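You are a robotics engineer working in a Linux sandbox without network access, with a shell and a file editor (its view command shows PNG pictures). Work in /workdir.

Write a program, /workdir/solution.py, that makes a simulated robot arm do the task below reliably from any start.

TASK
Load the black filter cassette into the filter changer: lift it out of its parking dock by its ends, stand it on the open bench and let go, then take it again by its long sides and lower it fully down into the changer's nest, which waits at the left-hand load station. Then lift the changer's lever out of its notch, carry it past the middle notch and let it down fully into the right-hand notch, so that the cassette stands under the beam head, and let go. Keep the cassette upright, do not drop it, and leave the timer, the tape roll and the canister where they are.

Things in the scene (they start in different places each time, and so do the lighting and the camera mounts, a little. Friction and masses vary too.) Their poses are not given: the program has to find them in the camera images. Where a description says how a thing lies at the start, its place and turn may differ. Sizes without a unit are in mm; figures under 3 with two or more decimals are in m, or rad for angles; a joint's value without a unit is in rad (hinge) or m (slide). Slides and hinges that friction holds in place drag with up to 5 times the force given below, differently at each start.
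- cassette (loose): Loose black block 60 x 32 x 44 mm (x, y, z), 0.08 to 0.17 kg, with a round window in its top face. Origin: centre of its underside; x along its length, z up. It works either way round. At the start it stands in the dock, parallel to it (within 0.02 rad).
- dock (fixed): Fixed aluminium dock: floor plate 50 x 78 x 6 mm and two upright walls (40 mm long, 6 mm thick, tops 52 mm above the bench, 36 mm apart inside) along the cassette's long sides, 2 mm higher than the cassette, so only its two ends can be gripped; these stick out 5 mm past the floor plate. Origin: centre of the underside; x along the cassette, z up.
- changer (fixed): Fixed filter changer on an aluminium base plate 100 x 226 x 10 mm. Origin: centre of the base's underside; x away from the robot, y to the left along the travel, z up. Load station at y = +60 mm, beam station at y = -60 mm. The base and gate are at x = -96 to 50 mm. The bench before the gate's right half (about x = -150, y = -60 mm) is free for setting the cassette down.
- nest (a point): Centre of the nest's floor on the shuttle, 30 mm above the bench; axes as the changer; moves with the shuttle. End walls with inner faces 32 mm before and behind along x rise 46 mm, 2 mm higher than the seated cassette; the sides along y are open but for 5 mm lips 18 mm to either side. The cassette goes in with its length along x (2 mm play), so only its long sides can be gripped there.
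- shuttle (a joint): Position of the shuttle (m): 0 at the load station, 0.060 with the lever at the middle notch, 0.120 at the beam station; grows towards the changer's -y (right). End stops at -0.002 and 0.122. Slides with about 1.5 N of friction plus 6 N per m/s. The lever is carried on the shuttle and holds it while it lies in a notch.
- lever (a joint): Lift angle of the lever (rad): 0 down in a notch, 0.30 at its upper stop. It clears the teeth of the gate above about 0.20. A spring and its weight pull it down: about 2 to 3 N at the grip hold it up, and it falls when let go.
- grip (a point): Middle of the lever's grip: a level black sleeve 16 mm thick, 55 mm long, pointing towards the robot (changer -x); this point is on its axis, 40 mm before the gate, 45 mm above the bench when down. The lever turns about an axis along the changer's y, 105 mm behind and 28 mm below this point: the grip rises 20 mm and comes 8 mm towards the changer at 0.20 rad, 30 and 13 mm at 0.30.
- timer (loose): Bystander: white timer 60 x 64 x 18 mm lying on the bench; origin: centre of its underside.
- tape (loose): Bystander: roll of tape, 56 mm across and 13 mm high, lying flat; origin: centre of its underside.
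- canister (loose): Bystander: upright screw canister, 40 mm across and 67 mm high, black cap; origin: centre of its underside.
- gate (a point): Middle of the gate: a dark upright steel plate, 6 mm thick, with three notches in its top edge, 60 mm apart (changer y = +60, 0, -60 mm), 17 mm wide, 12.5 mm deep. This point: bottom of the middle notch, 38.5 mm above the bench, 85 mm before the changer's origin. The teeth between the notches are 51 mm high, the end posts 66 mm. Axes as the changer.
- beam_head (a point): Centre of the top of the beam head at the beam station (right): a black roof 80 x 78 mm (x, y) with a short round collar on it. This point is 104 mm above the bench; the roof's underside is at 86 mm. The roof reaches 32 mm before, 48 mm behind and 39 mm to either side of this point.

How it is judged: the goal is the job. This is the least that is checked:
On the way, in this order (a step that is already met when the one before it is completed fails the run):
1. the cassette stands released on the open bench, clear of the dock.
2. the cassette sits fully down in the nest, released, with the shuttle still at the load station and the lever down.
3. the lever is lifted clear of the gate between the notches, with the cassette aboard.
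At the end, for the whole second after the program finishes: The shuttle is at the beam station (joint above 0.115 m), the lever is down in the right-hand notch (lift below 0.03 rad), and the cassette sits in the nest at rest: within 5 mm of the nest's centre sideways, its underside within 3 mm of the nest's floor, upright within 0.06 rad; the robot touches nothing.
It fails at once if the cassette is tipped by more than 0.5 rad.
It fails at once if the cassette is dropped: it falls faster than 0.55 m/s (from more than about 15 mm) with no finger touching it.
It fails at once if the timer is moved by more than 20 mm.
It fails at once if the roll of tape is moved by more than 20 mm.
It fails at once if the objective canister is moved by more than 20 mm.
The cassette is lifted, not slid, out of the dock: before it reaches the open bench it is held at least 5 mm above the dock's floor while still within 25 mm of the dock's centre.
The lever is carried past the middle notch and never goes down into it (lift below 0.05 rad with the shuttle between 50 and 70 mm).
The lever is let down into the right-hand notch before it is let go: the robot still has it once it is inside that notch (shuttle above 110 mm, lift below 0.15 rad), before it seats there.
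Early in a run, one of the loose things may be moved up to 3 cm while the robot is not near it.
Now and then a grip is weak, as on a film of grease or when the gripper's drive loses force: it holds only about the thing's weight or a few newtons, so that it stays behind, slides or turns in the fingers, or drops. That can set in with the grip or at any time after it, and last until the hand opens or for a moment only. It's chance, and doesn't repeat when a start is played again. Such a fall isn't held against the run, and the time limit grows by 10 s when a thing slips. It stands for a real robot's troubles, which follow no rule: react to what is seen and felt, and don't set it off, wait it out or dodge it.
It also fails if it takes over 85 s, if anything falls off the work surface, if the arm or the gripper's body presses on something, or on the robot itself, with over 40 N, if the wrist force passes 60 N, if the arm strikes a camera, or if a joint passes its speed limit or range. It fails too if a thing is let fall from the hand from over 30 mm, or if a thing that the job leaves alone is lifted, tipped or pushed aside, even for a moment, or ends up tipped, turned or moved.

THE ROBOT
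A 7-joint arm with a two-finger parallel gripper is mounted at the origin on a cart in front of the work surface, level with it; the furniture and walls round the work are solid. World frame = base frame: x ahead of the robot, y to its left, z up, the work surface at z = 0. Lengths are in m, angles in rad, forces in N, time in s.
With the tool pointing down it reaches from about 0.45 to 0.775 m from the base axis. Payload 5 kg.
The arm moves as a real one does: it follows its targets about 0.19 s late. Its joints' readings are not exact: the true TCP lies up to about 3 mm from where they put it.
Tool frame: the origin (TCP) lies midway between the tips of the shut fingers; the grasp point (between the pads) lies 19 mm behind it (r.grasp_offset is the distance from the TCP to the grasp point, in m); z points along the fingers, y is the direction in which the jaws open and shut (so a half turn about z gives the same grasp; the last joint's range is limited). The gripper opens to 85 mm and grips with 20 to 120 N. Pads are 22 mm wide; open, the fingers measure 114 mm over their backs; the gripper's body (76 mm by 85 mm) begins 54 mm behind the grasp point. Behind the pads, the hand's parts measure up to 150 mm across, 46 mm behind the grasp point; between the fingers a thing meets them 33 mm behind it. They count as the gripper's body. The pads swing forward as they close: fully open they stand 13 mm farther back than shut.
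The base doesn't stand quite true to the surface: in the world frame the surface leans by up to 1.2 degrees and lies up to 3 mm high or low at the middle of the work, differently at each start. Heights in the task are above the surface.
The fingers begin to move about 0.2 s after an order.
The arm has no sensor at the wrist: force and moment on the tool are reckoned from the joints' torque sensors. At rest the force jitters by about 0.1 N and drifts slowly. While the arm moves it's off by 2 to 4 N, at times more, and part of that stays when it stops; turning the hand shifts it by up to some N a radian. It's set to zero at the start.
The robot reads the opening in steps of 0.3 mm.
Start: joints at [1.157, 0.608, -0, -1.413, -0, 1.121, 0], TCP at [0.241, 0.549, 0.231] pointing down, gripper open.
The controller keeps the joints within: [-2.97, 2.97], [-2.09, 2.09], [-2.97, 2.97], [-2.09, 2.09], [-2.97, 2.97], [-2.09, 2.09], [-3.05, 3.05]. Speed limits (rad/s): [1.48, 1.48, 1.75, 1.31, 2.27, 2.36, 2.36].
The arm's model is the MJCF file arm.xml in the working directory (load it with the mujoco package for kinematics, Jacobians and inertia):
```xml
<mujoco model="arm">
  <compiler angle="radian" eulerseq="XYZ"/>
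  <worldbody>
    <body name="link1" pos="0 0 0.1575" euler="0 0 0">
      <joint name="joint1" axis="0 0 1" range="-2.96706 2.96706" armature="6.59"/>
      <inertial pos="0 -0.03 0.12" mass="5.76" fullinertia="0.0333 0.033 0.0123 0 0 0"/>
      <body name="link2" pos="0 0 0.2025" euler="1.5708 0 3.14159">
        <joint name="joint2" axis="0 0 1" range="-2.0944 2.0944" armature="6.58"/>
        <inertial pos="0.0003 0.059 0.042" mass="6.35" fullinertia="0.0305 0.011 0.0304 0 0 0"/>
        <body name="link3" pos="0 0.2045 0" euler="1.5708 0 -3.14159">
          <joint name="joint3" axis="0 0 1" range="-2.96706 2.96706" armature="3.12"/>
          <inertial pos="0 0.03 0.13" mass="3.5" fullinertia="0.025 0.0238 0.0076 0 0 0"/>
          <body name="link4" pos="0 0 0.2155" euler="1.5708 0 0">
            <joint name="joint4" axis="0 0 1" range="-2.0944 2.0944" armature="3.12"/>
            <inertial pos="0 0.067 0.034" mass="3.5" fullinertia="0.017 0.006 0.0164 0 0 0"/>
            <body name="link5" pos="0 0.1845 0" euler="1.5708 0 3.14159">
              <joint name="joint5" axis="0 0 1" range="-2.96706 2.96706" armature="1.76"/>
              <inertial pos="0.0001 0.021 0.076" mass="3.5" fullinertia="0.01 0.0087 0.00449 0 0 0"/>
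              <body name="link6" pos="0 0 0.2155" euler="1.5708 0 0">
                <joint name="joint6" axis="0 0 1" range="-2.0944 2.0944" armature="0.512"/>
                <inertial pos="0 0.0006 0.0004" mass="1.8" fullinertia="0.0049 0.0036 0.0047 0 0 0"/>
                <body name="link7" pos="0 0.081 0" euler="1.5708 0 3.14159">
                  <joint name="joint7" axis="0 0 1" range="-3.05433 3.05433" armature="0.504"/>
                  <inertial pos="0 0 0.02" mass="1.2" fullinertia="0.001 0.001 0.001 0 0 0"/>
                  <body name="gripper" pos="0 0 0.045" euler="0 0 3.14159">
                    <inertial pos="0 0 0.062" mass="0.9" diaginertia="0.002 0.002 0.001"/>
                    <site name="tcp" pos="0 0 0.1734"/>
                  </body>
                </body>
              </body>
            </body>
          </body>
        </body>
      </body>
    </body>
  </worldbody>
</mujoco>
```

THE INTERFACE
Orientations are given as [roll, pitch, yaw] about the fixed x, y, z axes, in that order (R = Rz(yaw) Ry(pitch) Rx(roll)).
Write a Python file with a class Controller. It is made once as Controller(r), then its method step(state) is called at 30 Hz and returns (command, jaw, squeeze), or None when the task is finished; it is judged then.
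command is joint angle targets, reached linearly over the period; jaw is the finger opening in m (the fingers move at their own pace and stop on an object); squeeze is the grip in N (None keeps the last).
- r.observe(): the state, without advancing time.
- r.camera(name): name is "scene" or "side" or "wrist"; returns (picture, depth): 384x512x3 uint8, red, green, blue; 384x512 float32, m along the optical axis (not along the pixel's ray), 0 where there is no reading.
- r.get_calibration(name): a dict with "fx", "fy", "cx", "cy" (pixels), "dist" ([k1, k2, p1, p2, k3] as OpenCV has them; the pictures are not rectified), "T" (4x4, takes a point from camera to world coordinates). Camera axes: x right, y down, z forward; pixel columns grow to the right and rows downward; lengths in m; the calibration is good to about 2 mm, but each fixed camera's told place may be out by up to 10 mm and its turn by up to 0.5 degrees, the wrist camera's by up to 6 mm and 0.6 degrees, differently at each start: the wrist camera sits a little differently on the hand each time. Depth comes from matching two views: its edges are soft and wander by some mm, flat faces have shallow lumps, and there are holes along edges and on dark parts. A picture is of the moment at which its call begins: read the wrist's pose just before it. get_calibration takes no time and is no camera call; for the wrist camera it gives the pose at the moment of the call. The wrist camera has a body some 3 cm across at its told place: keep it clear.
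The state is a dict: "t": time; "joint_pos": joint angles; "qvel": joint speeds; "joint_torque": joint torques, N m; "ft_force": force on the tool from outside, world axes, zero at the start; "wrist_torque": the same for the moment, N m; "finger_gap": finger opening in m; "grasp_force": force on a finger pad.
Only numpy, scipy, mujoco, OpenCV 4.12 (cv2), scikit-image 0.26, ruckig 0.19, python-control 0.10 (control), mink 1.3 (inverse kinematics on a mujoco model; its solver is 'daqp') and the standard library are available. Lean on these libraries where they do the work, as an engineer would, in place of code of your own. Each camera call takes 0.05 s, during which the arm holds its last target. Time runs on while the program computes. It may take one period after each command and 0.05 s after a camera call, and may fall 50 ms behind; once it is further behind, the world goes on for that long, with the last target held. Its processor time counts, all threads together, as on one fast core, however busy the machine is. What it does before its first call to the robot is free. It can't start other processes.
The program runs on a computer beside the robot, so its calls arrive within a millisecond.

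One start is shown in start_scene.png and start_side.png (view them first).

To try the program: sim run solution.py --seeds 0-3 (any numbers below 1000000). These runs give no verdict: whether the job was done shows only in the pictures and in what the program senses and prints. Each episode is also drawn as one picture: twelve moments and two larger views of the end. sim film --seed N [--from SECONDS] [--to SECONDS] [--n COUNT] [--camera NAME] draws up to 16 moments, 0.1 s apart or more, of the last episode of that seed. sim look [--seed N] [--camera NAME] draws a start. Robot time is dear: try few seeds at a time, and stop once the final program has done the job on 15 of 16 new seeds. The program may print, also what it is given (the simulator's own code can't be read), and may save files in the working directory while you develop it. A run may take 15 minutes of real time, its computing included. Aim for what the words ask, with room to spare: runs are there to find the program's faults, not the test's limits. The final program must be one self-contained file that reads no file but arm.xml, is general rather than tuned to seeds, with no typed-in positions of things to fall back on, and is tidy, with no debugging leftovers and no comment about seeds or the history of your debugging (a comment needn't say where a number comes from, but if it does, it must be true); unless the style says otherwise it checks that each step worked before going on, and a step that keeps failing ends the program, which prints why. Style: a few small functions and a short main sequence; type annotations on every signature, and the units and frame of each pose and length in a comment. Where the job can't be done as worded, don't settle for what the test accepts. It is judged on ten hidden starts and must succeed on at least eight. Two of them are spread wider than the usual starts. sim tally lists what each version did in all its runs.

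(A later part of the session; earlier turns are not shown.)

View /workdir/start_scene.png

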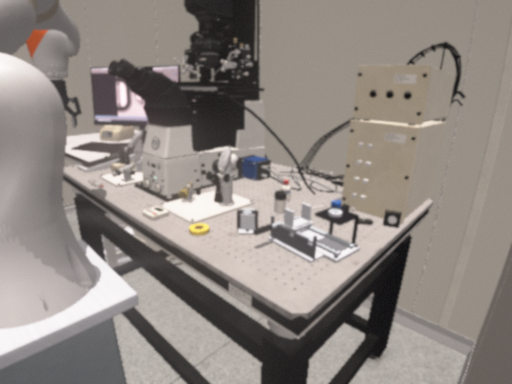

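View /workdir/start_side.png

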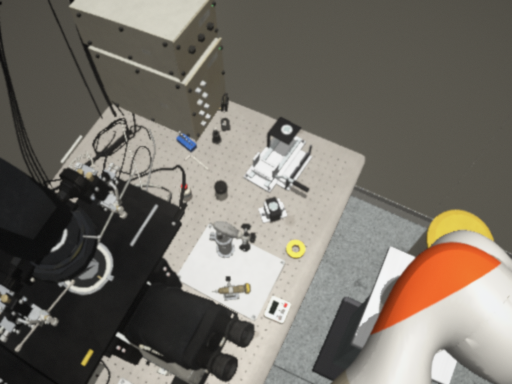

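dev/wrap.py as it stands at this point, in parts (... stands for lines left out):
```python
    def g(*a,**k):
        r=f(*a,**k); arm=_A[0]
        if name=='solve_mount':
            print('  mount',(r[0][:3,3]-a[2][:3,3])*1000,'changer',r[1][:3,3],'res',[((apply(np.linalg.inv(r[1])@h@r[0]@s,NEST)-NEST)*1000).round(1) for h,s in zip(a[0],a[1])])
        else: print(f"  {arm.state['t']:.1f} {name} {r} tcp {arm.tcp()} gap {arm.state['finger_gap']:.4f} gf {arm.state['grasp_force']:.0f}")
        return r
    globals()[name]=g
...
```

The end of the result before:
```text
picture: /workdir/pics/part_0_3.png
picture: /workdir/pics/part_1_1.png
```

View /workdir/pics/part_0_3.png

View /workdir/pics/part_1_1.png

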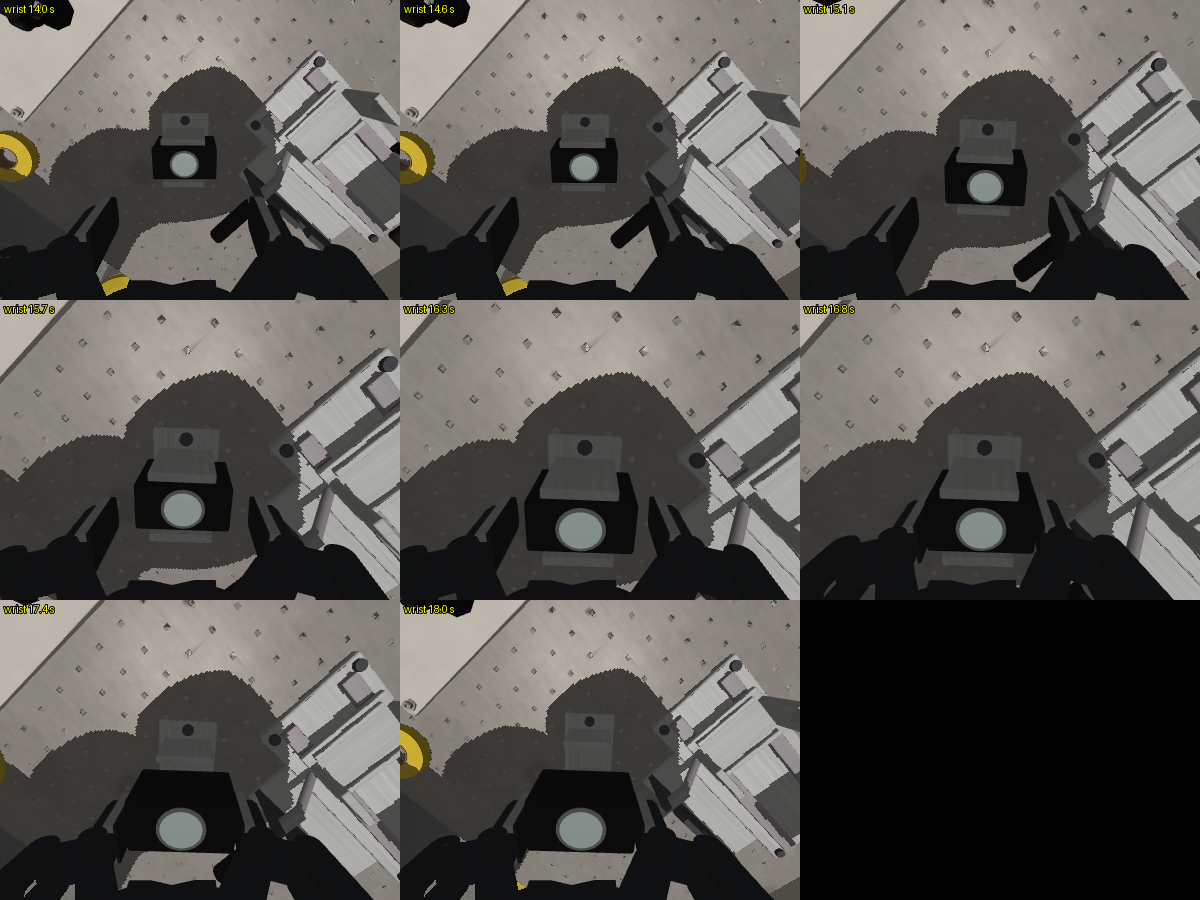

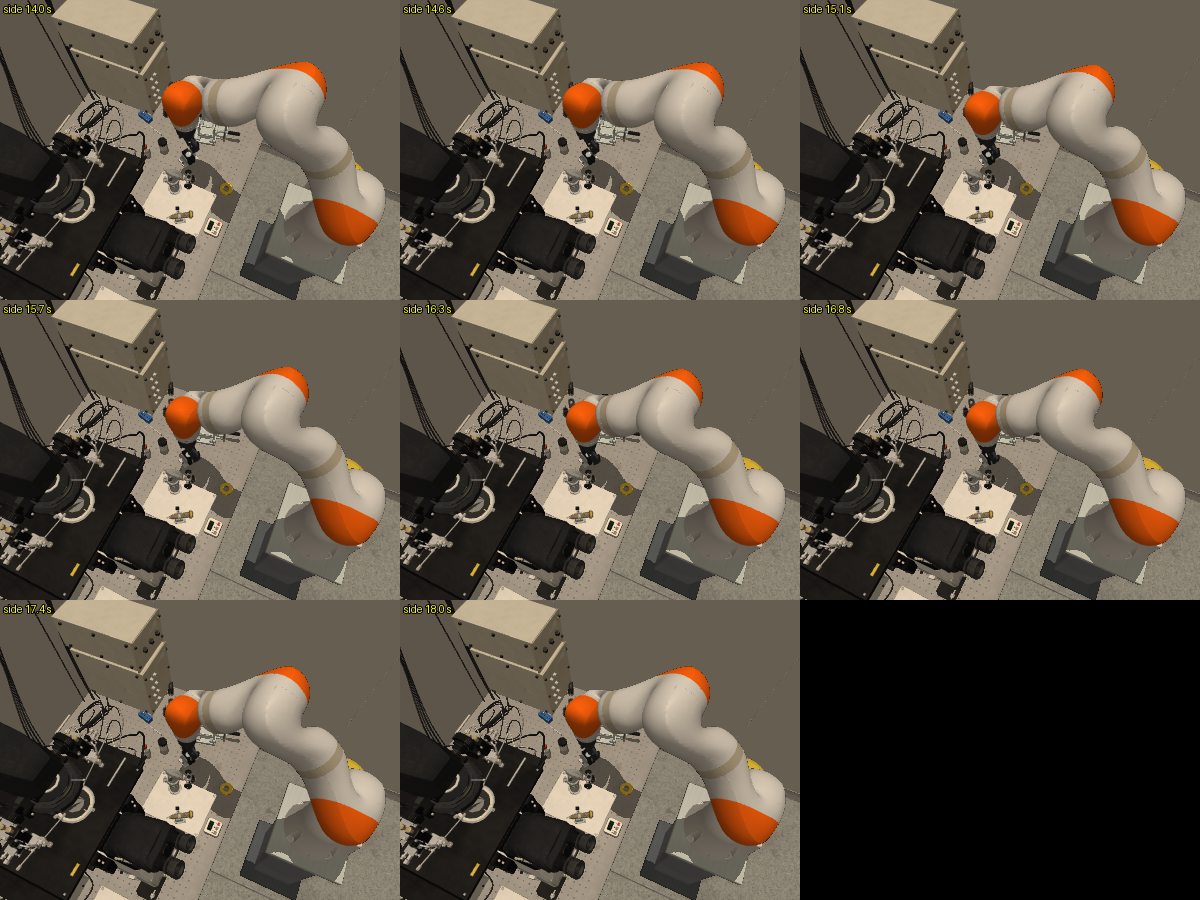

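```bash
cd /workdir; python - <<'E'
s=open('solution.py').read()
def rep(a,b):
    global s
    assert s.count(a)==1,(a,s.count(a)); s=s.replace(a,b)
rep("FIRM, LIGHT = 45.0, 20.0  # N; the light squeeze gives way if the cassette is pressed down","SQUEEZE = 40.0         # N")
rep("BAR_TOP = 0.0512","BAR_TOP = 0.0507")
rep("TRAVEL = 0.120\n","TRAVEL = 0.120      # the shuttle's position at the beam station\nTEETH_LIFT = 0.20   # rad; the lever resting on the gate's teeth\n")
rep("def measure_changer(view: View) -> Array:\n    \"\"\"Exact changer frame (transform) in a wrist view that is placed in a rough one.\"\"\"",
    "def measure_changer(view: View) -> Array | None:\n    \"\"\"Exact changer frame (transform) in a wrist view that is placed in a rough one.\"\"\"")
rep('''    if share < 0.4:
        raise Failure("the changer's outline does not fit the wrist picture")
    return frame
''','''    return frame if share > 0.5 else None


def depth_correction(view: View) -> float:
    """Factor on the depth that gives the roof its true height; the view is in the changer frame."""
    x, y, z = (view.points - ROOF).T
    roof = (np.abs(x) < 0.030) & (np.abs(y) < 0.030) & (np.abs(z) < 0.004)
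    if roof.sum() < 200:
        raise Failure("the beam head's roof is not in sight")
    return float(ROOF[2] / (ROOF[2] + np.median(z[roof])))
''')
rep('''-> tuple[Array, Array]:
    """Hand-eye calibration from the transforms hand -> world and changer -> camera of several
    views, starting at the told mount.  Returns camera -> hand and changer -> world."""''','''-> tuple[Array, Array, bool]:
    """Hand-eye calibration from the transforms hand -> world and changer -> camera of several
    views, starting at the told mount.  Returns camera -> hand, changer -> world, and whether
    the views agree.  Each misfit is divided by its expected size (m or rad)."""''')
rep("    return unpack(fit.x)","    return *unpack(fit.x), bool(np.abs(fit.fun[6:]).max() < 5)")
s=s[:s.index("class Arm:")]+'''class Arm:
    """Arm, gripper and wrist camera.  The motions are generators that set the targets."""

    def __init__(self, robot: Any) -> None:
        model = mujoco.MjModel.from_xml_path("arm.xml")
        self.kinematics = mink.Configuration(model)
        self.tcp_task = mink.FrameTask("tcp", "site", position_cost=1.0, orientation_cost=1.0)
        self.elbow_task = mink.PostureTask(model, cost=[0, 0, 0.3, 0, 0, 0, 0])
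        self.elbow_task.set_target(np.zeros(7))
        self.robot = robot
        self.state = robot.observe()
        self.joints = np.array(self.state["joint_pos"])  # target (rad)
        self.jaw = OPEN                                  # target (m)
        self.pose = np.zeros(5)                          # target
        self.span = 0.0                                  # width of the thing gripped (m), 0 for none
        self.changer = np.eye(4)                         # changer -> world
        self.mount = np.linalg.inv(self.hand()) @ robot.get_calibration("wrist")["T"]  # camera -> hand
        self.depth_scale = 1.0

    def report(self, news: object) -> None:
        print(f"{self.state['t']:.1f} s: {news}")

    def hand(self) -> Array:
        """Measured transform from the hand to the world."""
        self.kinematics.update(np.array(self.state["joint_pos"]))
        return self.kinematics.get_transform_frame_to_world("tcp", "site").as_matrix()

    def tcp(self) -> Array:
        """Measured TCP (m, changer frame)."""
        return apply(np.linalg.inv(self.changer), self.hand()[:3, 3])

    def at_height(self, z: float) -> Array:
        """The target pose at another height (m)."""
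        return np.r_[self.pose[:2], z, self.pose[3:]]

    def solve(self, pose: Array) -> Array:
        """Joint angles (rad) for a pose, near the present target."""
        self.tcp_task.set_target(mink.SE3.from_matrix(self.changer @ hand_transform(pose)))
        self.kinematics.update(self.joints)
        for _ in range(40):
            change = mink.solve_ik(self.kinematics, [self.tcp_task, self.elbow_task], 1.0, "daqp", 1e-4)
            self.kinematics.integrate_inplace(change, 1.0)
            if np.linalg.norm(self.tcp_task.compute_error(self.kinematics)) < 5e-5:
                return self.kinematics.q.copy()
        raise Failure(f"the pose {pose.round(3)} is out of reach")

    def swing(self, joints: Array) -> Steps:
        """Move straight in joint space (rad)."""
        path = plan(self.joints, joints, JOINT_SPEEDS, np.full(7, 3.5))
        for time in np.arange(PERIOD, path.duration + PERIOD, PERIOD):
            self.joints = np.array(path.at_time(min(time, path.duration))[0])
            yield

    def swing_to(self, pose: Array) -> Steps:
        """Swing through free space to a pose."""
        self.pose = pose
        yield from self.swing(self.solve(pose))

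    def aim(self, pose: Array) -> Steps:
        """Make a pose the target for one period."""
        self.pose, self.joints = pose, self.solve(pose)
        yield

    def move(self, pose: Sequence[float], speed: float, limit: float, wary: bool = False) -> Steps:
        """Move straight to a pose (speed in m/s).  Stops and returns False if the force on the hand
        changes by more than the limit (N).  A lost grip is a mishap; if wary, so is a weak one."""
        path = plan(self.pose, np.array(pose), np.array([speed] * 3 + [1.6, 0.5]),
                    np.array([0.8] * 3 + [5.0, 2.0]))
        unloaded, time = np.array(self.state["ft_force"]), 0.0
        while time < path.duration:
            ahead = self.solve(np.array(path.at_time(min(time + PERIOD, path.duration))[0]))
            time += PERIOD / max(1.0, np.max(np.abs(ahead - self.joints) / (JOINT_SPEEDS * PERIOD)))
            yield from self.aim(np.array(path.at_time(min(time, path.duration))[0]))
            if np.linalg.norm(self.state["ft_force"] - unloaded) > limit:
                yield from self.aim(np.r_[self.tcp(), self.pose[3:]])
                return False
            if self.span and not self.holding():
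                yield from self.aim(self.at_height(max(self.pose[2], self.tcp()[2])))
                raise Mishap("the grip is lost")
            if wary and self.state["grasp_force"] < SQUEEZE / 2:
                raise Mishap("the grip has gone weak")
        return True

    def go(self, pose: Sequence[float], speed: float = FAST, limit: float = 30.0, wary: bool = False) -> Steps:
        """Like move, where meeting anything is a mishap."""
        if not (yield from self.move(pose, speed, limit, wary)):
            raise Mishap(f"the hand met something at {self.tcp().round(3)}")

    def settle(self) -> Steps:
        """Wait until the arm has caught up with its target."""
        for _ in range(20):
            if np.abs(self.state["joint_pos"] - self.joints).max() < 0.0012:
                return
            yield

    def set_jaw(self, opening: float) -> Steps:
        """Order an opening (m) and wait until the fingers stand still."""
        self.jaw, gaps = opening, []
        while len(gaps) < 11 or (np.ptp(gaps[-4:]) > 0.0005 and len(gaps) < 60):
            yield
            gaps.append(self.state["finger_gap"])

    def holding(self) -> bool:
        """Whether the fingers stand at the width of the thing gripped."""
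        return self.span > 0 and abs(self.state["finger_gap"] - self.span) < 0.004

    def grip(self, span: float) -> Steps:
        """Close on a thing of this width (m)."""
        yield from self.settle()
        yield from self.set_jaw(0.0)
        self.span = span
        if not self.holding():
            raise Mishap(f"the fingers closed to {self.state['finger_gap']:.3f} m instead of {span} m")

    def release(self, opening: float) -> Steps:
        """Open to this width (m) and rise clear."""
        self.span = 0.0
        yield from self.set_jaw(opening)
        yield from self.go((*self.pose[:2], max(self.pose[2], HOVER), self.pose[3], 0))

    def look(self) -> Steps:
        """Come to rest and return a wrist view in the changer frame."""
        yield from self.settle()
        self.state = self.robot.observe()
        camera = np.linalg.inv(self.changer) @ self.hand() @ self.mount
        picture, depth = self.robot.camera("wrist")
        return make_view(picture, depth * self.depth_scale, self.robot.get_calibration("wrist"), camera)


# ---------------------------------------------------------------- finding things

def reach_changer(arm: Arm) -> Steps:
    """Spot the changer with the side camera, swing to it tucked in, and return a view from above."""
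    calibration = arm.robot.get_calibration("side")
    side = make_view(*arm.robot.camera("side"), calibration, calibration["T"])
    spotted = spot_changer(side, np.array([0.55, 0.0]), 0.5)  # all that is ahead of the arm (m, world)
    arm.changer = transform((*spotted[:2, 3], 0), (0, 0, np.arctan2(spotted[1, 0], spotted[0, 0])))
    x, y, _ = apply(arm.changer, OVERVIEWS[0, :3])
    for bearing in (arm.joints[0], np.arctan2(y, x)):
        yield from arm.swing(np.r_[bearing, TUCKED])
    yield from arm.swing_to(OVERVIEWS[0])
    view = yield from arm.look()
    correction = spot_changer(view, np.zeros(2), 0.08)
    arm.changer = arm.changer @ correction
    return view.seen_from(correction)


def calibrate(arm: Arm) -> Steps:
    """Measure the changer's frame and the camera's mount from views at several turns of the hand."""
    for _ in range(2):
        hands, sightings = [], []
        for pose in CALIBRATION_VIEWS:
            yield from arm.swing_to(pose)
            view = yield from arm.look()
            frame = measure_changer(view)
            if frame is not None:
                hands.append(arm.hand())
                sightings.append(np.linalg.inv(view.camera) @ frame)
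        if len(hands) >= 3:
            arm.mount, arm.changer, agreed = solve_mount(hands, sightings, arm.mount)
            if agreed:
                yield from arm.swing_to(arm.pose)
                return
    raise Failure("the wrist views of the changer do not agree")


def inspect(arm: Arm) -> Steps:
    """Return the cassette in or below the hand, or None."""
    view = yield from arm.look()
    return find_cassette(view, arm.pose, 0.04, arm.pose[2] + 0.045)


def search_cassette(arm: Arm) -> Steps:
    """Look for the cassette from high above and return it."""
    yield from arm.go(arm.at_height(max(arm.pose[2], 0.18)))
    for pose in OVERVIEWS:
        yield from arm.swing_to(pose)
        cassette = find_cassette((yield from arm.look()), pose, SEARCH_REACH, BELOW_ROOF)
        if cassette:
            return cassette
    raise Failure("no upright cassette is in sight")


# ---------------------------------------------------------------- moving the cassette

def grasp_yaw(arm: Arm, cassette: Cassette, span: float, overview: View) -> float:
    """Yaw (rad) that puts the jaws across the span (m), with the camera clear of tall things."""
    tall = overview.points[(overview.points[:, 2] > 0.11) & (overview.points[:, 2] < 0.25), :2]
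    x, y, _ = cassette.base - apply(np.linalg.inv(arm.changer), np.zeros(3))
    straight = np.arctan2(y, x)  # the yaw with the last joint at the middle of its range

    def cost(yaw: float) -> float:
        camera = cassette.base[:2] + arm.mount[0, 3] * np.array([np.cos(yaw), np.sin(yaw)])
        return abs(yaw - arm.pose[3]) + 10 * (np.sum(np.hypot(*(tall - camera).T) < 0.045) > 20)

    yaws = cassette.yaw + np.pi * np.arange(-2, 2) + (np.pi / 2 if span == LENGTH else 0)
    return float(min(yaws[np.abs(yaws - straight) < 2.8], key=cost))


def pick(arm: Arm, cassette: Cassette, span: float, overview: View) -> Steps:
    """Grip the cassette across a span (m): its length or its width."""
    arm.jaw = span + JAW_MARGIN
    above = np.r_[cassette.base[:2], HOVER, grasp_yaw(arm, cassette, span, overview), 0]
    if np.abs(above - arm.pose).max() > 0.03:
        yield from arm.go((*above[:2], max(arm.pose[2], HOVER), *above[3:]))
        yield from arm.go(above)
        cassette = yield from inspect(arm)
        if cassette is None:
            raise Mishap("the cassette is not where it was seen")
    yield from arm.go((*cassette.base[:2], cassette.base[2] + 0.060, grasp_yaw(arm, cassette, span, overview), 0))
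    yield from arm.go(arm.at_height(cassette.base[2] + GRASP_HEIGHT), SLOW, 15.0)
    yield from arm.grip(span)


def see_held(arm: Arm) -> Steps:
    """Return the held cassette's underside relative to the TCP (m, changer axes) and its tilt (rad)."""
    cassette = (yield from inspect(arm)) or (yield from inspect(arm))
    if cassette is None or not arm.holding():
        raise Mishap("the cassette is not seen in the fingers")
    return cassette.base - arm.tcp(), cassette.tilt


def ferry(arm: Arm, goal: Array, yaw: float, offset: Array) -> Steps:
    """Bring the cassette, held at an offset from the TCP, above the goal (m), turning to a yaw (rad)."""
    height = CARRY_HEIGHT - offset[2]
    if height > arm.pose[2] + 0.002:
        yield from arm.go(arm.at_height(height), LIFT)
    if np.hypot(*(goal - arm.pose[:3])[:2]) > 0.05:
        yield from arm.go((*ROOF_DETOUR, height, (arm.pose[3] + yaw) / 2, 0))
    yield from arm.go((*goal[:2], height, yaw, 0))


def lower(arm: Arm, goal: Array, offset: Array) -> Steps:
    """Lower the cassette, held at an offset from the TCP, until it touches down at the goal (m)."""
    yield from arm.go((*(goal - offset)[:2], *arm.pose[2:]))
    if arm.pose[2] + offset[2] > goal[2] + 0.012:
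        yield from arm.go(arm.at_height(goal[2] - offset[2] + 0.010), SLOW, 12.0)
        offset, _ = yield from see_held(arm)
    down = goal[2] - offset[2]
    if (yield from arm.move(arm.at_height(min(arm.pose[2], down + 0.001)), SLOW / 3, 8.0)):
        yield from arm.settle()
        yield from arm.move(arm.at_height(down - 0.0015), CREEP, 5.0)


def carry(arm: Arm, goal: Array, yaw: float) -> Steps:
    """Lift the gripped cassette and stand it at the goal (m) with the hand at a yaw (rad)."""
    yield from arm.go(arm.at_height(CARRY_HEIGHT + GRASP_HEIGHT), LIFT, wary=True)
    offset, tilt = yield from see_held(arm)
    if offset[2] < -GRASP_HEIGHT - 0.004 or tilt > 0.04:
        raise Mishap("the cassette slid in the fingers")
    yield from ferry(arm, goal, yaw, offset)
    offset, tilt = yield from see_held(arm)
    if tilt > 0.04:
        raise Mishap("the cassette turned in the fingers")
    yield from lower(arm, goal, offset)


def put_back(arm: Arm, origin: Array, yaw: float) -> Steps:
    """After a mishap, stand the held cassette at its origin (m) if still above it, else on the
    free bench with the hand at a yaw (rad)."""
    try:
        offset, _ = yield from see_held(arm)
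        if np.hypot(*(origin - arm.pose[:3])[:2]) > 0.010:
            origin = FREE_BENCH
            yield from ferry(arm, origin, yaw, offset)
            offset, _ = yield from see_held(arm)
        yield from lower(arm, origin, offset)
    except Mishap as mishap:
        if arm.holding():
            raise Failure(f"the cassette cannot be put down: {mishap}") from mishap


def transfer(arm: Arm, cassette: Cassette, span: float, goal: Array, tolerance: float, overview: View) -> Steps:
    """Take the cassette across a span and stand it, released and lengthwise along x, within the
    tolerance of the goal (all m).  Returns it as it is then seen."""
    for _ in range(ATTEMPTS):
        origin, yaw = cassette.base, 0.0
        try:
            yield from pick(arm, cassette, span, overview)
            origin = arm.pose[:3] - (0, 0, GRASP_HEIGHT)
            yaw = np.copysign(np.pi / 2, arm.pose[3]) if span == LENGTH else 0.0
            yield from carry(arm, goal, yaw)
        except Mishap as mishap:
            arm.report(mishap)
            if arm.holding():
                yield from put_back(arm, origin, yaw)
        yield from arm.release(span + JAW_MARGIN)
        cassette = (yield from inspect(arm)) or (yield from search_cassette(arm))
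        error = cassette.base - goal
        if np.hypot(*error[:2]) < tolerance and abs(error[2]) < 0.002 and cassette.tilt < 0.05:
            return cassette
        arm.report(f"the cassette stands {error.round(3)} m from its goal")
    raise Failure(f"the cassette did not reach {goal} in {ATTEMPTS} attempts")


# ---------------------------------------------------------------- working the lever

def lever_pose(arm: Arm, shuttle: float, lift: float) -> Array:
    """Pose that holds the grip, turning with it, at a shuttle position (m) and a lift (rad)."""
    pivot_to_tcp = GRIP - PIVOT - (0, 0, arm.robot.grasp_offset)
    return np.r_[apply(transform(PIVOT - (0, shuttle, 0), (0, lift, 0)), pivot_to_tcp), 0, lift]


def see_lever(arm: Arm) -> Steps:
    """Return the shuttle's position (m) and the lever's lift (rad)."""
    lever = find_lever((yield from arm.look())) or find_lever((yield from arm.look()))
    if lever is None:
        raise Failure("the lever is not in sight")
    return lever


def turn_lever(arm: Arm, lift: float, speed: float, wary: bool = False) -> Steps:
    """Turn the hand about the lever's pivot to a lift (rad), in chords close to the arc (speed in m/s)."""
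    shuttle, start = GRIP[1] - arm.pose[1], arm.pose[4]
    for angle in np.linspace(start, lift, 2 + int(abs(lift - start) / 0.14))[1:]:
        yield from arm.go(lever_pose(arm, shuttle, angle), speed, 20.0, wary)


def take_lever(arm: Arm, shuttle: float, lift: float) -> Steps:
    """Grip the lever where it lies (m, rad)."""
    grasp = lever_pose(arm, shuttle, lift)
    arm.jaw = LEVER_OPENING
    yield from arm.go((*grasp[:2], max(arm.pose[2], HOVER), *grasp[3:]))
    yield from arm.go(grasp, LIFT, 15.0)
    yield from arm.grip(2 * SLEEVE_RADIUS)


def carry_lever(arm: Arm, shuttle: float) -> Steps:
    """Lift the gripped lever and carry it from a shuttle position (m) to above the right-hand notch,
    making sure before the middle notch that it is still held up."""
    yield from turn_lever(arm, CARRY_LIFT, SLOW, wary=True)
    for stop in (TRAVEL / 3, TRAVEL):
        if stop > shuttle + 0.002:
            _, lift = yield from see_lever(arm)
            if lift < TEETH_LIFT + 0.025:
                raise Mishap(f"the lever slid down to {lift:.2f} rad")
            yield from arm.go(lever_pose(arm, stop, CARRY_LIFT), SLOW, 20.0, wary=True)


def rest_lever(arm: Arm) -> Steps:
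    """Let the held lever down into the end notch below it, or else onto the gate's teeth."""
    shuttle = GRIP[1] - arm.pose[1]
    notch = round(shuttle / (TRAVEL / 2)) * TRAVEL / 2
    if notch == TRAVEL / 2 and abs(shuttle - notch) < 0.015:
        shuttle = notch + np.copysign(0.015, shuttle - notch)
    elif abs(shuttle - notch) < 0.010:
        shuttle = notch
    yield from arm.go(lever_pose(arm, shuttle, arm.pose[4]), SLOW, 20.0)
    _, lift = yield from see_lever(arm)
    down = arm.pose[4] - lift + (0.0 if shuttle == notch else TEETH_LIFT)
    yield from turn_lever(arm, min(arm.pose[4], down + 0.015), SLOW / 2)
    yield from arm.settle()
    yield from arm.move(lever_pose(arm, shuttle, down - 0.005), CREEP, 6.0)


def shift(arm: Arm) -> Steps:
    """Bring the shuttle to the beam station and leave the lever down in its notch."""
    shuttle, lift = 0.0, 0.0
    for _ in range(ATTEMPTS):
        let_down = False
        try:
            yield from take_lever(arm, shuttle, lift)
            yield from carry_lever(arm, shuttle)
            yield from rest_lever(arm)
            let_down = True
        except Mishap as mishap:
            arm.report(mishap)
            if arm.holding():
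                with suppress(Mishap):
                    yield from rest_lever(arm)
        yield from arm.release(LEVER_OPENING)
        shuttle, lift = yield from see_lever(arm)
        if let_down and shuttle > TRAVEL - 0.004 and lift < 0.03:
            return
        arm.report(f"the shuttle is at {shuttle:.3f} m, the lever at {lift:.2f} rad")
    raise Failure(f"the lever was not let down into the right-hand notch in {ATTEMPTS} attempts")


# ---------------------------------------------------------------- the job

def job(arm: Arm) -> Steps:
    """The whole task."""
    overview = yield from reach_changer(arm)
    arm.depth_scale = depth_correction(overview)
    cassette = find_cassette(overview, OVERVIEWS[0], SEARCH_REACH, BELOW_ROOF)
    yield from calibrate(arm)
    cassette = cassette or (yield from search_cassette(arm))
    cassette = yield from transfer(arm, cassette, LENGTH, FREE_BENCH, 0.020, overview)
    yield from transfer(arm, cassette, WIDTH, NEST, 0.004, overview)
    yield from shift(arm)
    arm.report("done")


class Controller:
    """Runs the job, one control period per step."""

    def __init__(self, r: Any) -> None:
        self.arm = Arm(r)
        self.steps = job(self.arm)

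    def step(self, state: dict[str, Any]) -> tuple[Array, float, float] | None:
        self.arm.state = state
        try:
            next(self.steps)
        except StopIteration:
            return None
        except (Failure, Mishap) as reason:
            self.arm.report(f"giving up: {reason}")
            return None
        return self.arm.joints, self.arm.jaw, SQUEEZE
'''
a=s.index("# Places for the cassette");b=s.index("class Failure")
s=s[:a]+'''# Carrying the cassette (m, changer frame).
FREE_BENCH = np.array([-0.160, -0.060, 0.0])  # the free bench before the gate's right half
CARRY_HEIGHT = 0.090                          # of its underside; clears the nest's walls
ROOF_DETOUR = (-0.100, 0.045)                 # x, y to pass through, away from the beam head

# Looking with the wrist camera: poses, then the extent of a search (m, changer frame).
OVERVIEWS = np.array([[-0.05, 0.10, 0.32, 0, 0], [-0.13, 0.10, 0.28, 0, 0],
                      [0.00, 0.14, 0.28, 0, 0], [-0.10, -0.04, 0.28, 0, 0]])
CALIBRATION_VIEWS = np.array([[-0.035, 0.000, 0.18, -1, 0], [-0.035, -0.010, 0.18, 0, 0],
                              [-0.040, -0.045, 0.18, 1, 0], [-0.030, 0.040, 0.18, 0, 0]])
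SEARCH_REACH, BELOW_ROOF = 0.22, 0.090

# The arm.
PERIOD = 1 / 30
JOINT_SPEEDS = 0.8 * np.array([1.48, 1.48, 1.75, 1.31, 2.27, 2.36, 2.36])  # rad/s
TUCKED = np.array([-0.25, 0.0, -2.0, 0.0, 1.39, 0.0])  # rad; joints 2 to 7, hand near the base axis
FAST, LIFT, SLOW, CREEP = 0.25, 0.12, 0.06, 0.003      # m/s
SQUEEZE = 40.0                      # N
OPEN, LEVER_OPENING = 0.085, 0.040  # m
JAW_MARGIN = 0.016                  # m; opening beyond the cassette's span
GRASP_HEIGHT = 0.011                # m; TCP above the cassette's underside, clear of the nest's lips
HOVER = 0.115                       # m; TCP above the bench, clear of all that is handled
ATTEMPTS = 4


'''+s[b:]
rep("from dataclasses","from contextlib import suppress\nfrom dataclasses")
open('solution.py','w').write(s)

w=open('dev/wrap.py').read()
w=w.replace("print('  mount',","print('  mount',r[2],arm.depth_scale,").replace('''        else: print(f"  {arm.state['t']:.1f} {name} {r} tcp''','''        elif r is None: print('  NONE',name,arm.state['t'],_S); _S.clear()
        else:
            q=(r.base*1000).round(1).tolist()+[round(r.yaw,2),round(r.tilt,3)] if name=='find_cassette' else np.array(r)
            sc=list(_S); _S.clear()
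            print(f"  {arm.state['t']:.1f} {name[5:]} {q} {sc[:1]+sc[-2:-1] if name=='find_cassette' else ''} tcp''').replace("_A=[None]","_A=[None]; _S=[]")
w=w.replace("'res',","_S[:2],_S[5::4],'res',").replace("for h,s in zip(a[0],a[1])])\n","for h,s in zip(a[0],a[1])]); _S.clear()\n")
w+='''
_bm=best_match; _fo=fit_outline
def best_match(*a):
    r=_bm(*a); _S.append(round(r[0],2))
    if a[1] is changer_pattern: print('  changer score',_S.pop())
    return r
def fit_outline(*a):
    r=_fo(*a); _S.append(round(r[1],2)); return r
'''
w=w.replace("_S[:2],_S[5::4]","_S[3::4]")
open('dev/wrap.py','w').write(w)
E
bash dev/go.sh 4-8
```

```text
seed 4: ran (53.03 s, 1.93 s of it while the program computed)
  peaks (forces smoothed over 0.04 s; joint_speed as a share of its limit): {'wrist_N': 22.54, 'joint_speed': 0.8}
  printed:
      changer score 0.68
      changer score 0.87
      4.9 cassette [-92.9, 150.3, 5.9, 2.49, 0.005] [0.83, 1.0] tcp [-0.0526  0.0955  0.3182] gap 0.0849 gf 0
      mount True 1.0043281972680558 [-1.5124  1.1805 -0.0021] changer [ 0.6029 -0.2515 -0.0005] [1.0, 0.98, 0.99, 1.0] res [array([-0., -0.,  0.]), array([-0.2, -0. , -0. ]), array([-0., -0., -0.]), array([0.3, 0.1, 0. ])]
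      14.6 cassette [-99.6, 149.9, 6.0, 2.58, 0.006] [0.85, 1.0] tcp [-0.0929  0.1503  0.1154] gap 0.0759 gf 0
      18.3 cassette [-99.1, 150.1, 89.0, 2.58, 0.001] [0.83, 1.0] tcp [-0.0996  0.1499  0.1005] gap 0.0597 gf 43
      20.6 cassette [-159.7, -59.4, 89.9, 3.14, 0.007] [0.84, 1.0] tcp [-0.1599 -0.0598  0.1014] gap 0.0597 gf 43
      22.6 cassette [-160.0, -59.9, 10.6, 3.14, 0.002] [0.86, 1.0] tcp [-0.1603 -0.0604  0.022 ] gap 0.0597 gf 43
      25.9 cassette [-160.2, -60.2, -0.3, 0.0, 0.003] [0.89, 1.0] tcp [-0.1603 -0.0604  0.1145] gap 0.0759 gf 0
      27.9 cassette [-160.3, -60.6, -0.3, 3.1, 0.005] [0.85, 1.0] tcp [-0.1602 -0.0603  0.115 ] gap 0.0480 gf 0
      31.7 cassette [-160.0, -60.9, 89.2, 3.0, 0.004] [0.75, 1.0] tcp [-0.1603 -0.0606  0.1005] gap 0.0317 gf 39
      33.9 cassette [-0.0, 59.7, 89.9, 0.0, 0.005] [0.75, 1.0] tcp [-0.0003  0.06    0.1013] gap 0.0317 gf 39
      35.5 cassette [-0.1, 60.0, 40.6, 0.0, 0.005] [0.74, 1.0] tcp [-0.0004  0.0603  0.0519] gap 0.0317 gf 39
      38.7 cassette [-0.3, 60.0, 30.0, 3.15, 0.004] [0.87, 1.0] tcp [-0.0003  0.0603  0.1143] gap 0.0480 gf 0
      43.6 lever [0.0006 0.2507]  tcp [-0.1205  0.0599  0.0525] gap 0.0148 gf 46
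      45.2 lever [0.0401 0.2486]  tcp [-0.1206  0.0203  0.0524] gap 0.0148 gf 46
      47.4 lever [0.1201 0.2498]  tcp [-0.1207 -0.0598  0.0525] gap 0.0148 gf 46
      51.6 lever [ 0.1194 -0.0041]  tcp [-0.1249 -0.06    0.1146] gap 0.0400 gf 0
    51.6 s: done
      key 29861
seed 5: ran (59.08 s, 2.17 s of it while the program computed)
  peaks (forces smoothed over 0.04 s; joint_speed as a share of its limit): {'wrist_N': 11.83, 'joint_speed': 0.8}
  printed:
      changer score 0.71
      changer score 0.85
      4.9 cassette [-157.2, 178.2, 5.7, 2.77, 0.012] [0.76, 0.96] tcp [-0.065   0.1089  0.3239] gap 0.0849 gf 0
      mount True 0.9979575241318318 [-4.4953  0.0121 -0.0036] changer [ 0.6042 -0.2597 -0.0048] [0.93, 0.84, 0.89, 0.93] res [array([-0.1, -0.1,  0. ]), array([-0.1, -0. , -0. ]), array([-0. , -0.1, -0.1]), array([0.3, 0.3, 0.1])]
      15.2 cassette [-154.5, 176.9, 5.9, 2.73, 0.008] [0.87, 1.0] tcp [-0.1572  0.1782  0.1154] gap 0.0759 gf 0
      19.1 cassette [-154.7, 177.1, 88.9, 2.7, 0.005] [0.85, 1.0] tcp [-0.1545  0.1769  0.1006] gap 0.0593 gf 43
      21.4 cassette [-160.2, -59.6, 90.0, 3.1, 0.006] [0.88, 1.0] tcp [-0.16   -0.0598  0.1016] gap 0.0593 gf 43
      23.5 cassette [-160.1, -60.1, 10.7, 3.1, 0.006] [0.87, 1.0] tcp [-0.1598 -0.0601  0.0222] gap 0.0593 gf 43
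      26.7 cassette [-160.2, -60.0, -0.3, 0.0, 0.004] [0.9, 1.0] tcp [-0.1597 -0.0601  0.1145] gap 0.0759 gf 0
      28.7 cassette [-159.9, -59.9, -0.4, 0.0, 0.006] [0.86, 1.0] tcp [-0.1602 -0.06    0.115 ] gap 0.0480 gf 0
    31.4 s: the grip has gone weak
      31.7 cassette [-160.1, -59.7, -0.6, 3.15, 0.003] [0.84, 1.0] tcp [-0.1599 -0.0599  0.015 ] gap 0.0321 gf 3
      34.2 cassette [-160.0, -60.0, -0.4, -0.01, 0.003] [0.85, 1.0] tcp [-0.1598 -0.0601  0.1145] gap 0.0480 gf 0
    34.2 s: the cassette stands [-0.16 -0.12 -0.03] m from its goal
      38.0 cassette [-159.9, -59.7, 88.9, 3.08, 0.003] [0.8, 1.0] tcp [-0.16   -0.0599  0.1005] gap 0.0317 gf 40
      41.5 cassette [-0.2, 59.8, 90.0, 0.0, 0.005] [0.79, 1.0] tcp [-0.0001  0.06    0.1015] gap 0.0317 gf 40
      43.0 cassette [-0.1, 60.1, 40.5, 3.08, 0.005] [0.78, 1.0] tcp [0.     0.0602 0.052 ] gap 0.0317 gf 40
      46.0 cassette [-0.3, 59.8, 29.9, 3.14, 0.004] [0.83, 1.0] tcp [0.0001 0.0602 0.1144] gap 0.0480 gf 0
      50.6 lever [0.0007 0.2474]  tcp [-0.12    0.0599  0.0524] gap 0.0148 gf 45
      51.8 lever [0.0399 0.2498]  tcp [-0.1199  0.0206  0.0525] gap 0.0148 gf 45
      53.6 lever [0.1196 0.2486]  tcp [-0.1197 -0.0593  0.0524] gap 0.0148 gf 45
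      57.7 lever [ 0.1203 -0.0023]  tcp [-0.1249 -0.06    0.1144] gap 0.0400 gf 0
    57.7 s: done
      key 30398
seed 6: ran (52.62 s, 2.02 s of it while the program computed)
  peaks (forces smoothed over 0.04 s; joint_speed as a share of its limit): {'wrist_N': 16.78, 'joint_speed': 0.8}
  printed:
      changer score 0.68
      changer score 0.86
      4.9 cassette [-144.2, 174.4, 5.9, 0.0, 0.005] [0.76, 0.98] tcp [-0.0494  0.1104  0.3126] gap 0.0849 gf 0
      mount True 0.9991332225660974 [-0.8126 -0.5517 -0.0016] changer [ 0.6314 -0.2732  0.0066] [0.88, 0.9, 0.97, 0.97] res [array([ 0., -0., -0.]), array([-0.4, -0.1, -0. ]), array([0., 0., 0.]), array([0.3, 0.1, 0.1])]
      15.1 cassette [-149.5, 173.1, 6.0, 3.1, 0.006] [0.87, 1.0] tcp [-0.1442  0.1744  0.1154] gap 0.0759 gf 0
      18.9 cassette [-150.0, 173.3, 88.7, 3.12, 0.004] [0.89, 1.0] tcp [-0.1495  0.1732  0.1006] gap 0.0593 gf 43
      21.1 cassette [-160.3, -59.5, 89.9, 3.18, 0.009] [0.86, 1.0] tcp [-0.1598 -0.0597  0.1018] gap 0.0593 gf 43
      23.2 cassette [-160.1, -60.1, 10.7, 3.18, 0.005] [0.87, 1.0] tcp [-0.1596 -0.0601  0.0225] gap 0.0593 gf 43
      26.4 cassette [-160.1, -60.0, -0.2, 0.0, 0.002] [0.9, 1.0] tcp [-0.1595 -0.0602  0.1145] gap 0.0759 gf 0
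      28.4 cassette [-159.6, -60.4, -0.3, 0.02, 0.009] [0.86, 1.0] tcp [-0.1601 -0.0599  0.115 ] gap 0.0480 gf 0
      32.3 cassette [-159.4, -60.8, 89.1, 3.15, 0.002] [0.83, 1.0] tcp [-0.1595 -0.0604  0.1006] gap 0.0314 gf 40
      34.5 cassette [-0.0, 59.6, 90.0, 3.15, 0.004] [0.84, 1.0] tcp [-0.0003  0.06    0.1014] gap 0.0314 gf 40
      36.0 cassette [-0.1, 60.0, 40.6, 3.15, 0.004] [0.84, 1.0] tcp [-0.0003  0.0604  0.052 ] gap 0.0314 gf 40
      39.1 cassette [-0.1, 60.0, 30.0, -0.01, 0.007] [0.86, 1.0] tcp [-0.0002  0.0604  0.1144] gap 0.0480 gf 0
      44.0 lever [0.0005 0.2538]  tcp [-0.1187  0.0601  0.0524] gap 0.0145 gf 43
      45.2 lever [0.0394 0.2525]  tcp [-0.1188  0.0209  0.0523] gap 0.0145 gf 43
      47.0 lever [0.1193 0.2498]  tcp [-0.1191 -0.0591  0.0523] gap 0.0145 gf 43
      51.2 lever [0.1197 0.0002]  tcp [-0.1249 -0.0601  0.1144] gap 0.0400 gf 0
    51.2 s: done
      key 29657
seed 7: ran (53.19 s, 1.93 s of it while the program computed)
  peaks (forces smoothed over 0.04 s; joint_speed as a share of its limit): {'wrist_N': 15.94, 'joint_speed': 0.8}
  printed:
      changer score 0.69
      changer score 0.84
      4.8 cassette [-116.2, 205.0, 6.0, 3.03, 0.011] [0.8, 0.96] tcp [-0.0522  0.1091  0.3183] gap 0.0849 gf 0
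      mount True 0.9983818208869681 [-0.9394  3.4767 -0.0043] changer [ 0.5763 -0.2831  0.0007] [1.0, 1.0, 0.98, 0.98] res [array([-0.1,  0. ,  0. ]), array([-0.1, -0. , -0.1]), array([-0.1, -0.1, -0. ]), array([0.4, 0.1, 0.1])]
      14.9 cassette [-112.6, 205.8, 6.1, 3.0, 0.002] [0.74, 1.0] tcp [-0.1162  0.205   0.1154] gap 0.0759 gf 0
      18.7 cassette [-112.8, 205.8, 88.9, 3.03, 0.006] [0.67, 1.0] tcp [-0.1126  0.2058  0.1004] gap 0.0597 gf 43
      21.2 cassette [-160.1, -59.8, 90.0, 3.18, 0.006] [0.85, 1.0] tcp [-0.1599 -0.0598  0.1015] gap 0.0597 gf 43
      23.2 cassette [-160.1, -59.9, 10.6, 3.18, 0.005] [0.85, 1.0] tcp [-0.1599 -0.0599  0.0221] gap 0.0597 gf 43
      26.3 cassette [-160.2, -59.8, -0.2, 0.02, 0.007] [0.83, 1.0] tcp [-0.1598 -0.0599  0.1144] gap 0.0759 gf 0
      28.3 cassette [-160.1, -59.7, -0.1, 0.02, 0.01] [0.81, 1.0] tcp [-0.1602 -0.0598  0.115 ] gap 0.0480 gf 0
      32.2 cassette [-160.3, -59.6, 89.1, 0.02, 0.004] [0.8, 1.0] tcp [-0.1602 -0.0597  0.1005] gap 0.0314 gf 39
      35.6 cassette [0.0, 59.9, 89.9, 3.08, 0.008] [0.62, 1.0] tcp [-0.0001  0.06    0.1013] gap 0.0314 gf 39
      37.1 cassette [-0.1, 60.0, 40.6, 3.08, 0.008] [0.66, 1.0] tcp [-0.0002  0.0601  0.052 ] gap 0.0314 gf 39
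      40.0 cassette [-0.4, 59.8, 30.0, 3.14, 0.006] [0.67, 1.0] tcp [-0.0001  0.0601  0.1144] gap 0.0480 gf 0
      44.7 lever [-0.0002  0.2511]  tcp [-0.1193  0.0601  0.0523] gap 0.0148 gf 44
      45.8 lever [0.0387 0.2539]  tcp [-0.1191  0.021   0.0524] gap 0.0148 gf 44
      47.7 lever [0.119  0.2539]  tcp [-0.1187 -0.0593  0.0523] gap 0.0148 gf 44
      51.8 lever [0.119 0.003]  tcp [-0.125  -0.06    0.1146] gap 0.0400 gf 0
    51.8 s: done
      key 26614
seed 8: ran (57.16 s, 2.02 s of it while the program computed)
  peaks (forces smoothed over 0.04 s; joint_speed as a share of its limit): {'wrist_N': 14.37, 'joint_speed': 0.8}
  printed:
      changer score 0.67
      changer score 0.83
      4.8 cassette [-124.6, 136.7, 6.1, 2.34, 0.014] [0.82, 1.0] tcp [-0.059   0.0882  0.3177] gap 0.0849 gf 0
      mount True 0.9995603676904683 [ 1.0186  3.6682 -0.0016] changer [ 0.6012 -0.2866  0.0024] [0.99, 1.0, 0.99, 1.0] res [array([ 0., -0.,  0.]), array([-0.1, -0. , -0. ]), array([ 0., -0.,  0.]), array([0.1, 0.1, 0. ])]
      14.4 cassette [-128.9, 134.7, 5.8, 2.35, 0.0] [0.86, 1.0] tcp [-0.1247  0.1367  0.1154] gap 0.0759 gf 0
    17.1 s: the grip has gone weak
      17.4 cassette [-128.4, 134.9, 5.8, 2.35, 0.001] [0.88, 1.0] tcp [-0.1289  0.1347  0.0212] gap 0.0600 gf 6
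      20.0 cassette [-129.0, 134.5, 5.9, 2.35, 0.005] [0.89, 1.0] tcp [-0.1293  0.1344  0.1146] gap 0.0759 gf 0
    20.0 s: the cassette stands [0.031 0.195 0.006] m from its goal
      23.8 cassette [-128.7, 134.7, 89.1, 2.35, 0.001] [0.86, 1.0] tcp [-0.129   0.1345  0.1006] gap 0.0597 gf 30
      26.0 cassette [-159.7, -59.3, 90.1, 3.1, 0.001] [0.87, 1.0] tcp [-0.1599 -0.0598  0.1015] gap 0.0597 gf 30
      28.1 cassette [-160.1, -60.0, 10.6, 3.12, 0.001] [0.88, 1.0] tcp [-0.1603 -0.0605  0.0219] gap 0.0597 gf 30
      31.4 cassette [-160.2, -60.3, -0.1, 0.0, 0.003] [0.88, 1.0] tcp [-0.1602 -0.0606  0.1145] gap 0.0759 gf 0
      33.4 cassette [-160.2, -60.7, -0.2, -0.01, 0.004] [0.86, 1.0] tcp [-0.1602 -0.0603  0.115 ] gap 0.0480 gf 0
      37.2 cassette [-159.9, -60.9, 89.2, 3.15, 0.004] [0.81, 1.0] tcp [-0.1602 -0.0607  0.1005] gap 0.0314 gf 40
      39.5 cassette [-0.0, 59.8, 90.0, 0.02, 0.005] [0.82, 1.0] tcp [-0.0003  0.06    0.1013] gap 0.0314 gf 40
      41.0 cassette [-0.0, 60.0, 40.6, 0.02, 0.003] [0.81, 1.0] tcp [-0.0004  0.0602  0.0519] gap 0.0314 gf 40
      43.9 cassette [-0.3, 60.1, 30.1, 3.14, 0.001] [0.84, 1.0] tcp [-0.0003  0.0602  0.1144] gap 0.0480 gf 0
      48.5 lever [-0.0001  0.2525]  tcp [-0.1192  0.06    0.0524] gap 0.0148 gf 44
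      49.7 lever [0.0391 0.2522]  tcp [-0.119   0.0207  0.0523] gap 0.0148 gf 44
      51.7 lever [0.1193 0.2543]  tcp [-0.1186 -0.0596  0.0523] gap 0.0148 gf 44
      55.7 lever [0.1198 0.0046]  tcp [-0.125  -0.0601  0.1146] gap 0.0400 gf 0
    55.7 s: done
      key 31330
seed 4 drawn, picture: /workdir/pics/film_17_4.png
seed 5 drawn, picture: /workdir/pics/film_17_5.png
seed 6 drawn, picture: /workdir/pics/film_17_6.png
seed 7 drawn, picture: /workdir/pics/film_17_7.png
seed 8 drawn, picture: /workdir/pics/film_17_8.png
5 run
```

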